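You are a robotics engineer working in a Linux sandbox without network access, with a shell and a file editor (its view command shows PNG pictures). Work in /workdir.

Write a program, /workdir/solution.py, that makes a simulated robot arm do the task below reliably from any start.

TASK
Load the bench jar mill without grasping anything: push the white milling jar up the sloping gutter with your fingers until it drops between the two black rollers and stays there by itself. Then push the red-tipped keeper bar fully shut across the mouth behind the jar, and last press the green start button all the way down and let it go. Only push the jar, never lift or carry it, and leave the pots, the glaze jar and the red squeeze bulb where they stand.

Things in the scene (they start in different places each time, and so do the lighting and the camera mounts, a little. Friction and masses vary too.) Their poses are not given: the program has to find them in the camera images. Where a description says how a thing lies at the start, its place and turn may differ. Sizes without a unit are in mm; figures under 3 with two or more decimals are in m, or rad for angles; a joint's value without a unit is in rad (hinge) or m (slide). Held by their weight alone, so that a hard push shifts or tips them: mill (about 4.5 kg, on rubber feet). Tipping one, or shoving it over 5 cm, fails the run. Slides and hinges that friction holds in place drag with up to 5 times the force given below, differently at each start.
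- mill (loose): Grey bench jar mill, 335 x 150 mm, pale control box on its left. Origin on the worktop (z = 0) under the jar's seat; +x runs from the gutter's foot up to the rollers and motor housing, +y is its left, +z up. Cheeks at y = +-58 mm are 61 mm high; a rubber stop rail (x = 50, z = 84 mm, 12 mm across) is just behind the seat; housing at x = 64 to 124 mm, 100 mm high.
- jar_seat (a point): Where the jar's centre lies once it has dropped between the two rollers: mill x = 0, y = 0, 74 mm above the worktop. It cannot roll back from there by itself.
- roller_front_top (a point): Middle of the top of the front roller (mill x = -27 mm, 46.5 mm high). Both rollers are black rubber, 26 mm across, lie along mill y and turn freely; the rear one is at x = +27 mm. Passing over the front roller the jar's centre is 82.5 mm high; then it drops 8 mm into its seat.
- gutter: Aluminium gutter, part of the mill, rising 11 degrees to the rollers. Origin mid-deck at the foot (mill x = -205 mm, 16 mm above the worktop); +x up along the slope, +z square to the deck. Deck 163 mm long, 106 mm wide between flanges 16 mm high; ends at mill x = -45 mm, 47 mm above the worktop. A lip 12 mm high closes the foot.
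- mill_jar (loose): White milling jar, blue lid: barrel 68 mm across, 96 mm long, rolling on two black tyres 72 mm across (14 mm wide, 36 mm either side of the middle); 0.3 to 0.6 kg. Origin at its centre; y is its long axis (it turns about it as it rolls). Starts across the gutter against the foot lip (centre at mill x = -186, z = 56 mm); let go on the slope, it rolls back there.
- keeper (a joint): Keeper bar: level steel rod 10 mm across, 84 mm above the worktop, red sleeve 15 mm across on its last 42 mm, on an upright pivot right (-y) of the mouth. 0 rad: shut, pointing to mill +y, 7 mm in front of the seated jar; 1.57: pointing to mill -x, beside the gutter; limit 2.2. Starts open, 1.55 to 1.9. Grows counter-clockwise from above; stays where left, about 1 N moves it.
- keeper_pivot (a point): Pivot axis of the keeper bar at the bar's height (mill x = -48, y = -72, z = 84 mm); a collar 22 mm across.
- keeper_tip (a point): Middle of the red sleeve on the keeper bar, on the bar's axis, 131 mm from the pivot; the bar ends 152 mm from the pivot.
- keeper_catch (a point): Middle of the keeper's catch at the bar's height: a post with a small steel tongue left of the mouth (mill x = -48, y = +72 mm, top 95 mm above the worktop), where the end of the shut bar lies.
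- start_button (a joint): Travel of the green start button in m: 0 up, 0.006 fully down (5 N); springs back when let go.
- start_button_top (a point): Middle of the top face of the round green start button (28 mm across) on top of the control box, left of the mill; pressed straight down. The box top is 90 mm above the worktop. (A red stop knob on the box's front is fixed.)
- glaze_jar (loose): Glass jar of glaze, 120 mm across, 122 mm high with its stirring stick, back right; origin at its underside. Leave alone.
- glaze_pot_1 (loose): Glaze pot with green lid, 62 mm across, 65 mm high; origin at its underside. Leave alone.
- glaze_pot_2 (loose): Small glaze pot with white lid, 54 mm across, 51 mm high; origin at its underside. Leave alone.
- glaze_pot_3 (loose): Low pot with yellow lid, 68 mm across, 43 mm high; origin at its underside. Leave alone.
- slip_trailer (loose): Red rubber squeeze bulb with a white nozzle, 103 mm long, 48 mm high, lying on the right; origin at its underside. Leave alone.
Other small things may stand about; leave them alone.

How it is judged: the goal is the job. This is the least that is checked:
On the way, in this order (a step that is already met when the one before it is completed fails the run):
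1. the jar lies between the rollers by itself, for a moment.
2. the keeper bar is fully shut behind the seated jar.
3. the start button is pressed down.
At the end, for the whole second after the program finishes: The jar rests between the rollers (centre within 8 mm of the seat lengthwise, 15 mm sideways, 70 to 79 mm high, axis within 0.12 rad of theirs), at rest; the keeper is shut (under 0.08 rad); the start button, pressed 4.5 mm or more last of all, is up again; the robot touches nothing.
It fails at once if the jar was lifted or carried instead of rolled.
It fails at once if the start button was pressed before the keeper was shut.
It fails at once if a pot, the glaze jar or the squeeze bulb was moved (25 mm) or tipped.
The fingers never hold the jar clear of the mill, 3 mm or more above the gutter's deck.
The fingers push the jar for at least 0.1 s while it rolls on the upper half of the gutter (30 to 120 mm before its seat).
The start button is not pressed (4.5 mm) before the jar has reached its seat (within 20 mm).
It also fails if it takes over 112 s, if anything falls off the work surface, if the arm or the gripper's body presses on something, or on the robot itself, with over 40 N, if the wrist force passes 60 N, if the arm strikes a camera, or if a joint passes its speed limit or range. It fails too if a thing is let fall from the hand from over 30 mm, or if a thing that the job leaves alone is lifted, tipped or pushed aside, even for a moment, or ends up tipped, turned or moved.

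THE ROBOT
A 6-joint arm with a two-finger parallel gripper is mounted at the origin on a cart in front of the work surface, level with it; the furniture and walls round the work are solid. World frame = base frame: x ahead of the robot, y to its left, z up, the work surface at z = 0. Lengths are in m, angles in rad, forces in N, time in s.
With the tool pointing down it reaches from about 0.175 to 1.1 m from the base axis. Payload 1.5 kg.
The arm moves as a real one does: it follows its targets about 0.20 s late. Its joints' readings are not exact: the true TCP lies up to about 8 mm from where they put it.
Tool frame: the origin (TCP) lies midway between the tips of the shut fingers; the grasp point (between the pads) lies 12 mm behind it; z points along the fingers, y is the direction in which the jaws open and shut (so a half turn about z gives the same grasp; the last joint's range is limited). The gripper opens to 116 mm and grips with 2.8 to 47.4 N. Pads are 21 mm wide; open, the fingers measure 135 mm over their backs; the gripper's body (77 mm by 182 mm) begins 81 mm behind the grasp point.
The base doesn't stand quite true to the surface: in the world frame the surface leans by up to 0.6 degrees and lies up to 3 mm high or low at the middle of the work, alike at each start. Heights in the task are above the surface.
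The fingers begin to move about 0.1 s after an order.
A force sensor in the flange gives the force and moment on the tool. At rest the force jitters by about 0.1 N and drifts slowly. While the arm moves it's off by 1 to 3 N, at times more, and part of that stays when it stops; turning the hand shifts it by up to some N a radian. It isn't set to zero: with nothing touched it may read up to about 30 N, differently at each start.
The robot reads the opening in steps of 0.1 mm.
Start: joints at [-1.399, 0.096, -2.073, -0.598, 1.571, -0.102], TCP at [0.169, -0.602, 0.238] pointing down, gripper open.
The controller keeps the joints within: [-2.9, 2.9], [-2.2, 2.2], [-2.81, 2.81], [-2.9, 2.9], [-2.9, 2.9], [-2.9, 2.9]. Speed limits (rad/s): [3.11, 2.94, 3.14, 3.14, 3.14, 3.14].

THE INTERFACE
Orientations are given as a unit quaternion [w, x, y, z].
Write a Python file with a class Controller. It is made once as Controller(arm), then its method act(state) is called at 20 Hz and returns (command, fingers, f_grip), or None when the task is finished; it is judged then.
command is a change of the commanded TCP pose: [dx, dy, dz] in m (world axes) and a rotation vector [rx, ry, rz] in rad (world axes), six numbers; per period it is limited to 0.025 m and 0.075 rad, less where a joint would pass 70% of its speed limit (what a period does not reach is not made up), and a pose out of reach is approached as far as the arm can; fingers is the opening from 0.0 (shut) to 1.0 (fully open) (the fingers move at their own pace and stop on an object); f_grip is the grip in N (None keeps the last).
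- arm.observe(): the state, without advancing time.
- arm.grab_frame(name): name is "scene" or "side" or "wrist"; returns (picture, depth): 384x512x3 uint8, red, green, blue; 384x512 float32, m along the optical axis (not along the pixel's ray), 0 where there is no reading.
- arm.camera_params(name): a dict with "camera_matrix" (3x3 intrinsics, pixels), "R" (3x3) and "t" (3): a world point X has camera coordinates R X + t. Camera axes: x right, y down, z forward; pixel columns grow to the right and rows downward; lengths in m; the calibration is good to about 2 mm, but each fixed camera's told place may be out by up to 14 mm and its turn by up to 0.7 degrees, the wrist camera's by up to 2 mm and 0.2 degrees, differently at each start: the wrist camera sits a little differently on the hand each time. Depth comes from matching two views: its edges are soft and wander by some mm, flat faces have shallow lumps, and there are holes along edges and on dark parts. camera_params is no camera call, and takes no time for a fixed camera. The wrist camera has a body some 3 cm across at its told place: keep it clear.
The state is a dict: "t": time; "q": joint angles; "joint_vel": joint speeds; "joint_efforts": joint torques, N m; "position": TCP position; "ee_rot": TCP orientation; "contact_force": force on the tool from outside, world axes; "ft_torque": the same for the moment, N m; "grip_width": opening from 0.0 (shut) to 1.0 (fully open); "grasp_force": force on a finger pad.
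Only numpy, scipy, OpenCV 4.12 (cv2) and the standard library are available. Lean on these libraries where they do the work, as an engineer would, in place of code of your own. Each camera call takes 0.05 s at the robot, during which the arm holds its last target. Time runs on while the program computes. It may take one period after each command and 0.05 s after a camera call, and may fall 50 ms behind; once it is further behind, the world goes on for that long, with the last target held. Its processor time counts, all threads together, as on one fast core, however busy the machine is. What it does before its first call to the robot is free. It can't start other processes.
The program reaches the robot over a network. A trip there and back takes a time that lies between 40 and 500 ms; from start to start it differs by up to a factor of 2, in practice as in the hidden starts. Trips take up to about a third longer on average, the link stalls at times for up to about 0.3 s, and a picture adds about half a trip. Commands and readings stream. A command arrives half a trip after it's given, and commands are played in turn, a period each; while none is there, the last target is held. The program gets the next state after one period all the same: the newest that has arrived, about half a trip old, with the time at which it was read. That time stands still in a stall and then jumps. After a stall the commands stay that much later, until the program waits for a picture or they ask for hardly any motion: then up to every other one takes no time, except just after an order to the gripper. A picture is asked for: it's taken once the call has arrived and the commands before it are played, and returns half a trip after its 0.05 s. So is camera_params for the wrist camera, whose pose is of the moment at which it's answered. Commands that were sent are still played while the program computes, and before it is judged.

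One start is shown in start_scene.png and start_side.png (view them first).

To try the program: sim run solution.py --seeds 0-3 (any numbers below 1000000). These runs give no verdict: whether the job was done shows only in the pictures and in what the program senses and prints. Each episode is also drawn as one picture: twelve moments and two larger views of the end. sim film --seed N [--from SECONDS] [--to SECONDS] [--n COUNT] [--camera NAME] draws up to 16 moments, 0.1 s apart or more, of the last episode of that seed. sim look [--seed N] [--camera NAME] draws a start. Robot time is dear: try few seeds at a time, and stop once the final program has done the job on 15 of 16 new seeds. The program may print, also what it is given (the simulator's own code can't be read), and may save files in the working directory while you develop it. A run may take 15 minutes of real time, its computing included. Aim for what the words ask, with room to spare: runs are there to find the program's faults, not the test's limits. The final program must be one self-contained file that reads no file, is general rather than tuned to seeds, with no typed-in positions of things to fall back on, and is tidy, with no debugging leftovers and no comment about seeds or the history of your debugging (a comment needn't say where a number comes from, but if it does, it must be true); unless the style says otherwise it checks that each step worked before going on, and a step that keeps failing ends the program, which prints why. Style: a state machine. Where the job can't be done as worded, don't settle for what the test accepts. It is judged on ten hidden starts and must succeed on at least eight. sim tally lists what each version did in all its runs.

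View /workdir/start_scene.png

View /workdir/start_side.png

```bash
cd /workdir; ls -la; sim --help; sim run --help; sim film --help; sim look --help; nproc; python3 -c "import numpy, scipy, cv2; print(numpy.__version__, scipy.__version__)"; python3 -c "import matplotlib"
```

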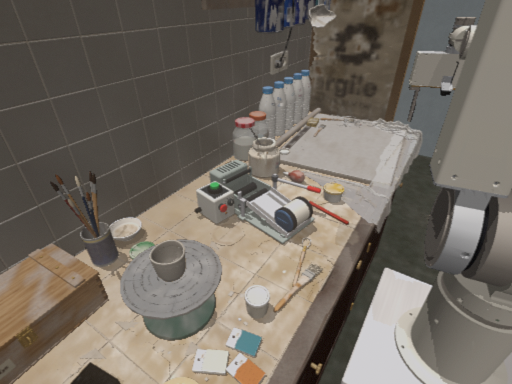

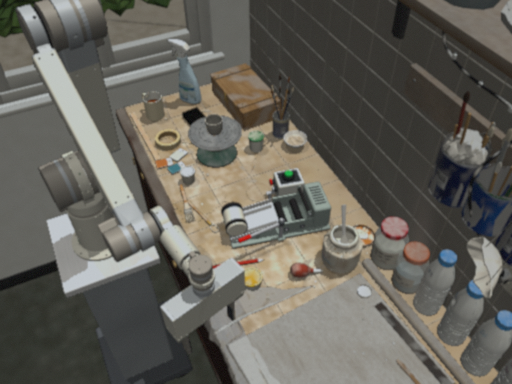

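```text
total 572
drwxr-xr-x  3 agent agent   4096 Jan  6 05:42 .
drwxr-xr-x 23 root  root    4096 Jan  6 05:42 ..
drwxr-xr-x  2 agent agent   4096 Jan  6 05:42 pics
-rw-r--r--  1 agent agent 277411 Jan  1  1970 start_scene.png
-rw-r--r--  1 agent agent 292585 Jan  1  1970 start_side.png
usage: sim [-h] {run,look,film,tally} ...

positional arguments:
  {run,look,film,tally}

options:
  -h, --help            show this help message and exit
usage: sim run [-h] [--seeds SEEDS] [--film] program

positional arguments:
  program

options:
  -h, --help     show this help message and exit
  --seeds SEEDS
  --film
usage: sim film [-h] [--seed SEED] [--from START] [--to STOP] [--n N]
                [--camera CAMERA]

options:
  -h, --help       show this help message and exit
  --seed SEED
  --from START
  --to STOP
  --n N
  --camera CAMERA
usage: sim look [-h] [--seed SEED] [--camera CAMERA]

options:
  -h, --help       show this help message and exit
  --seed SEED
  --camera CAMERA
4
2.3.5 1.16.1
Traceback (most recent call last):
  File "<string>", line 1, in <module>
    import matplotlib
ModuleNotFoundError: No module named 'matplotlib'
```

```bash
cd /workdir; sim tally; for s in 1 2 3; do sim look --seed $s --camera side; done; sim look --seed 1 --camera wrist; sim look --seed 2; ls -la pics
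```

```text
no runs yet
picture: /workdir/pics/look_1.png
picture: /workdir/pics/look_2.png
picture: /workdir/pics/look_3.png
picture: /workdir/pics/look_4.png
picture: /workdir/pics/look_5.png
total 1424
drwxr-xr-x 2 agent agent   4096 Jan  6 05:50 .
drwxr-xr-x 3 agent agent   4096 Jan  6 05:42 ..
-rw-r--r-- 1 agent agent 284986 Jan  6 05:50 look_1.png
-rw-r--r-- 1 agent agent 291858 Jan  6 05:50 look_2.png
-rw-r--r-- 1 agent agent 283486 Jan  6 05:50 look_3.png
-rw-r--r-- 1 agent agent 291027 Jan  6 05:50 look_4.png
-rw-r--r-- 1 agent agent 285302 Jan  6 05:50 look_5.png
```

```bash
cd /workdir; python3 -c "
import cv2,numpy as np
a=[cv2.imread(f'pics/look_{i}.png') for i in range(1,6)]
print([x.shape for x in a])
a.append(cv2.imread('start_scene.png'))
cv2.imwrite('pics/m.png',np.vstack([np.hstack(a[:3]),np.hstack(a[3:])]))"
```

View /workdir/pics/m.png

```text
[(384, 512, 3), (384, 512, 3), (384, 512, 3), (384, 512, 3), (384, 512, 3)]
```

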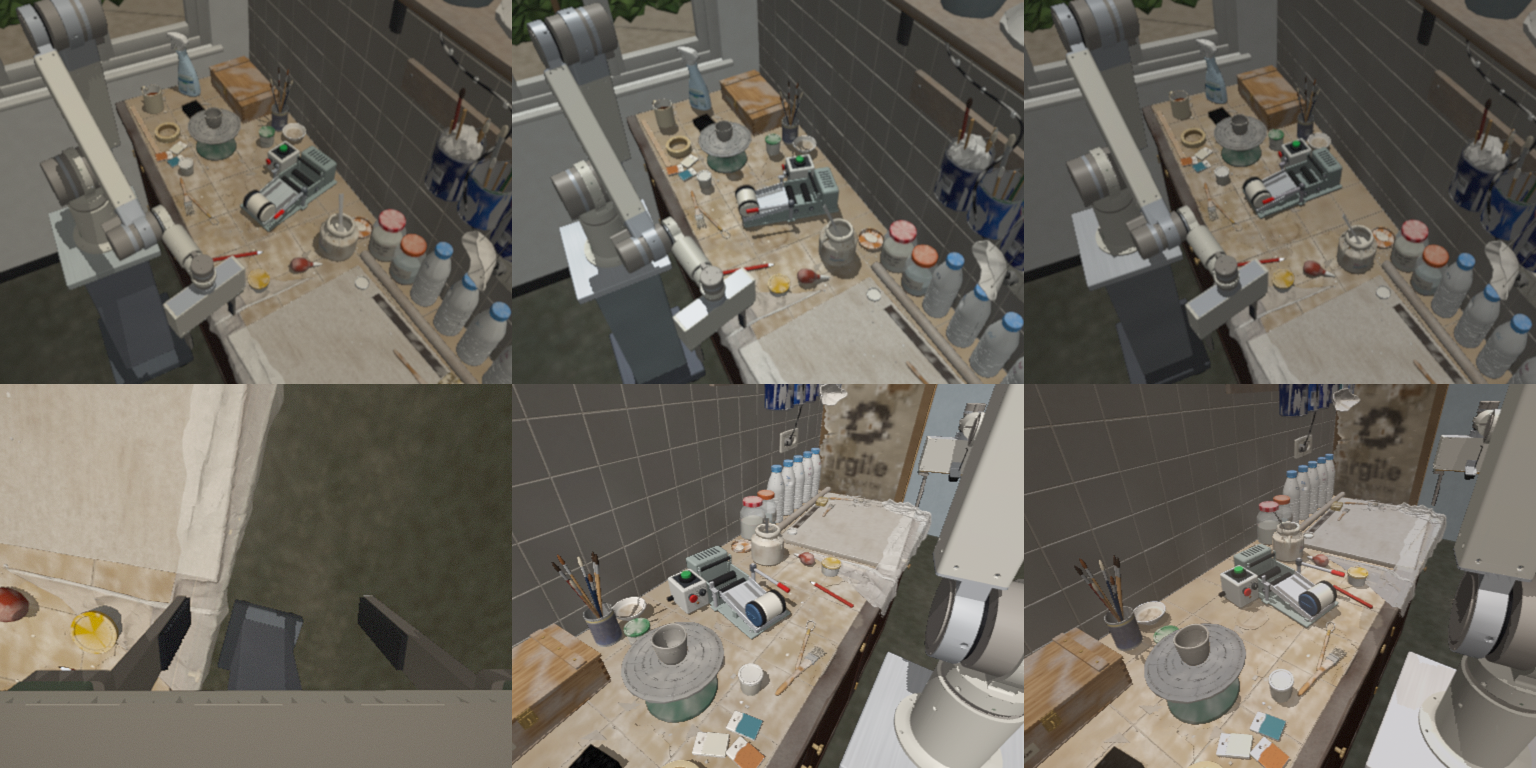

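```bash
cd /workdir; mkdir -p data; cat > probe0.py <<'E'
import numpy as np, pickle, time
class Controller:
    def __init__(s, arm): s.arm=arm
    def act(s, st):
        d={'st':st}
        print(st)
        for n in ('scene','side','wrist'):
            d[n]=(s.arm.grab_frame(n), s.arm.camera_params(n))
            p=d[n][1]; print(n,p,-np.array(p['R']).T@p['t'], s.arm.observe()['t'])
        pickle.dump(d,open('/workdir/data/p0.pkl','wb'))
        return None
E
sim run probe0.py --seeds 1; ls data
```

```text
seed 1: ran (3.21 s)
  peaks (forces smoothed over 0.04 s; joint_speed as a share of its limit): {'wrist_N': 0.02, 'joint_speed': 0.0}
  printed:
    {'t': 0.0, 'q': array([-1.39949963,  0.09602341, -2.07382812, -0.59748178,  1.57080314,
           -0.10249665]), 'joint_vel': array([-0.0007    ,  0.00068791, -0.00270803, -0.00017564,  0.0039058 ,
            0.00291354]), 'joint_efforts': array([ 4.57465481e-02, -2.07328186e+01,  1.62197522e+01, -2.35272537e+00,
            4.45549730e-03,  6.31502952e-03]), 'position': array([ 0.16888408, -0.60125902,  0.23768121]), 'ee_rot': array([-5.39317031e-04,  7.96989536e-01, -6.03992600e-01, -5.72765133e-04]), 'contact_force': array([ 0.67023487, -4.93046757, -2.15126869]), 'ft_torque': array([ 0.01411793, -0.00123526,  0.01492566]), 'grasp_force': 0.0, 'grip_width': 0.9998965695569729}
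    scene {'camera_matrix': array([[295.59305987,   0.        , 250.75566507],
           [  0.        , 295.59305987, 194.57941868],
           [  0.        ,   0.        ,   1.        ]]), 'R': array([[-0.81973632, -0.57272014, -0.00490046],
           [-0.3281835 ,  0.476708  , -0.81550295],
           [ 0.46939105, -0.66688914, -0.57873216]]), 't': array([0.3919523 , 0.29537256, 0.56284247])} [0.15404072 0.45902605 0.56853298] 0.3667
    side {'camera_matrix': array([[502.40726236,   0.        , 258.24886569],
           [  0.        , 502.40726236, 191.86525491],
           [  0.        ,   0.        ,   1.        ]]), 'R': array([[ 0.89859109, -0.43875067, -0.00564818],
           [-0.33369085, -0.67494956, -0.6580984 ],
           [ 0.28492888,  0.59324611, -0.75291075]]), 't': array([-0.52827031,  0.12169667,  1.67582163])} [ 0.03781808 -1.14381449  1.33884873] 0.8833
    wrist {'camera_matrix': array([[275.1982902 ,   0.        , 255.04523465],
           [  0.        , 275.1982902 , 185.7837883 ],
           [  0.        ,   0.        ,   1.        ]]), 'R': array([[-9.62870738e-01, -2.69962360e-01, -5.16312380e-04],
           [-2.61830421e-01,  9.33397365e-01,  2.45385798e-01],
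           [-6.57630044e-02,  2.36409990e-01, -9.69425368e-01]]), 't': array([0.01523609, 0.57416697, 0.57422286])} [ 0.20276739 -0.66756479  0.41578165] 1.75
1 run
p0.pkl
```

```bash
cd /workdir; cat > viz.py <<'E'
import numpy as np, cv2, pickle
def cloud(fr,p):
    rgb,d=fr; K=p['camera_matrix']; v,u=np.mgrid[:384,:512]
    c=np.stack([(u-K[0,2])/K[0,0]*d,(v-K[1,2])/K[1,1]*d,d],-1)
    return (c-p['t'])@p['R'], d>0, rgb
def top(P,C,x0,x1,y0,y1,res,zmax=.15,r=1):
    o=np.argsort(P[:,2]);P=P[o];C=C[o]
    H=int((x1-x0)/res);W=int((y1-y0)/res)
    i=((x1-P[:,0])/res).astype(int);j=((y1-P[:,1])/res).astype(int)
    k=(i>=0)&(i<H-r)&(j>=0)&(j<W-r)
    a=np.zeros((H,W,3),np.uint8);b=a.copy()
    col=cv2.applyColorMap(np.clip(P[k,2]/zmax*255,0,255).astype(np.uint8)[:,None],cv2.COLORMAP_TURBO)[:,0]
    for di in range(r):
      for dj in range(r):
        a[i[k]+di,j[k]+dj]=C[k][:,::-1];b[i[k]+di,j[k]+dj]=col
    return np.hstack([a,b])
E
python3 -c "
from viz import *
d=pickle.load(open('data/p0.pkl','rb'))
o=[]
for n in ('scene','side'):
    P,m,C=cloud(*d[n]); m&=P[...,2]<.5; o.append(top(P[m],C[m],.1,1.0,-.7,.6,.002,.25,2))
cv2.imwrite('pics/m.png',np.vstack(o))
P,m,C=cloud(*d['side']);P=P[m];P2,m,C=cloud(*d['scene']);P=np.vstack([P,P2[m]])
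for z in np.arange(.15,1.2,.1):
    k=(P[:,2]>z)&(P[:,2]<z+.1)&(abs(P[:,1]+.1)<.45)&(P[:,0]>.35)
    if k.any():print(round(z,2),np.percentile(P[k,0],[0.2,50]))
"
```

View /workdir/pics/m.png

```text
0.15 [0.47616715 0.85712085]
0.25 [0.84690362 0.85751852]
0.35 [0.8489886  0.85728981]
0.45 [0.83121587 0.85684652]
0.55 [0.81400679 0.85526905]
0.65 [0.80892895 0.85609313]
0.75 [0.68775094 0.76895518]
0.85 [0.6515951  0.66155756]
```

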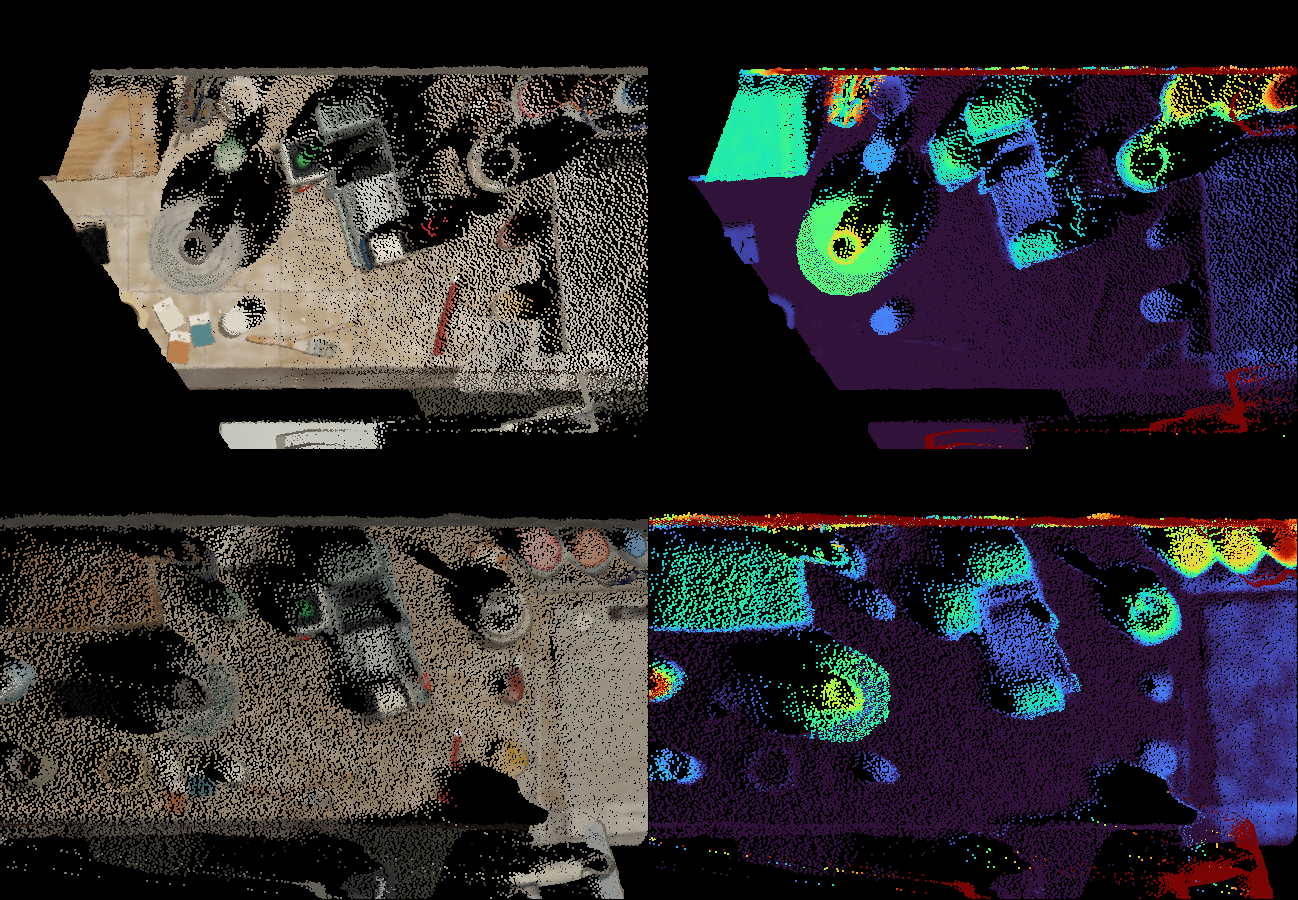

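```bash
cd /workdir; cat > probe1.py <<'E'
import numpy as np, pickle, time
from scipy.spatial.transform import Rotation as Rot
def down(yaw): return Rot.from_euler('z',yaw)*Rot.from_euler('x',np.pi)
class Controller:
    def __init__(s, arm): s.arm=arm; s.g=s.run(); s.log=[]
    def act(s, st):
        s.st=st
        return next(s.g,None)
    def move(s,p,R,f,v=.25):
        p=np.array(p);d=p-s.p;r=(R*s.R.inv()).as_rotvec()
        n=int(max(np.linalg.norm(d)/v,np.linalg.norm(r)/.7,.5)*20)
        u=np.diff(.5-.5*np.cos(np.linspace(0,np.pi,n+1)))
        for k in u:
            s.log.append(s.st);yield np.r_[d*k,r*k],f,20
        s.p=p;s.R=R
        for i in range(16):
            s.log.append(s.st);yield np.zeros(6),f,None
    def shot(s,n): return (s.arm.grab_frame(n), s.arm.camera_params(n))
    def run(s):
        s.p=s.st['position'];s.R=Rot.from_quat(s.st['ee_rot'],scalar_first=True)
        d={n:s.shot(n) for n in('scene','side')}; d['w']=[]
        yield from s.move([.3,-.5,.3],s.R,1)
        for p,y,f in [([.55,-.1,.3],0,1),([.6,-.1,.2],0,1),([.52,-.1,.17],0,1),([.62,-.1,.16],0,0),([.6,-.1,.2],1.57,0)]:
            yield from s.move(p,down(y),f)
            d['w'].append((s.shot('wrist'),s.arm.observe())); print(s.p,s.arm.observe()['position'],s.arm.observe()['contact_force'],s.arm.observe()['t'])
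        d['log']=s.log
        pickle.dump(d,open('/workdir/data/p1_%d.pkl'%(abs(d['side'][1]['t'][0])*1e5),'wb'))
E
sim run probe1.py --seeds 1-2; ls data; python3 -c "
from viz import *
import glob
o=[]
for f in sorted(glob.glob('data/p1_*')):
    d=pickle.load(open(f,'rb')); o.append(np.hstack([w[0][0][0][...,::-1] for w in d['w'][1:4]]))
cv2.imwrite('pics/m.png',np.vstack(o))"
```

View /workdir/pics/m.png

```text
seed 1: ran (17.82 s)
  peaks (forces smoothed over 0.04 s; joint_speed as a share of its limit): {'wrist_N': 1.39, 'joint_speed': 0.36}
  printed:
    [ 0.55 -0.1   0.3 ] [ 0.55008038 -0.10045542  0.30078994] [ 2.80881005  2.82539446 -2.00885549] 5.9333
    [ 0.6 -0.1  0.2] [ 0.60039763 -0.10059718  0.20113646] [ 2.9909129  3.2151694 -1.9178405] 8.1333
    [ 0.52 -0.1   0.17] [ 0.52009736 -0.1004765   0.17080635] [ 2.96522439  3.25772135 -1.93707867] 10.3
    [ 0.62 -0.1   0.16] [ 0.62009172 -0.10043256  0.16080343] [ 2.66137147  2.53102186 -2.15079416] 12.4583
    [ 0.6 -0.1  0.2] [ 0.60007972 -0.10051772  0.20080003] [-5.87326327  6.76686623 -2.20503467] 16.35
seed 2: ran (19.15 s)
  peaks (forces smoothed over 0.04 s; joint_speed as a share of its limit): {'wrist_N': 1.36, 'joint_speed': 0.36}
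  printed:
    [ 0.55 -0.1   0.3 ] [ 0.55007971 -0.10045258  0.30079289] [-1.10982786  0.79673516 -7.0191321 ] 6.3167
    [ 0.6 -0.1  0.2] [ 0.6004087  -0.10054245  0.20113643] [-0.62544702  0.85012888 -6.77434851] 8.775
    [ 0.52 -0.1   0.17] [ 0.52008633 -0.10047078  0.17080267] [-0.36741244  0.75450851 -7.92097901] 11.15
    [ 0.62 -0.1   0.16] [ 0.62008357 -0.10043916  0.16079638] [-1.32866777  0.76401496 -6.96301821] 13.5417
    [ 0.6 -0.1  0.2] [ 0.60007256 -0.10051478  0.20080097] [-4.10139402  0.72851722 -7.33711554] 17.625
seed 1 drawn, picture: /workdir/pics/film_3_1.png
seed 2 drawn, picture: /workdir/pics/film_3_2.png
2 run
p0.pkl
p1_52827.pkl
p1_53132.pkl
```

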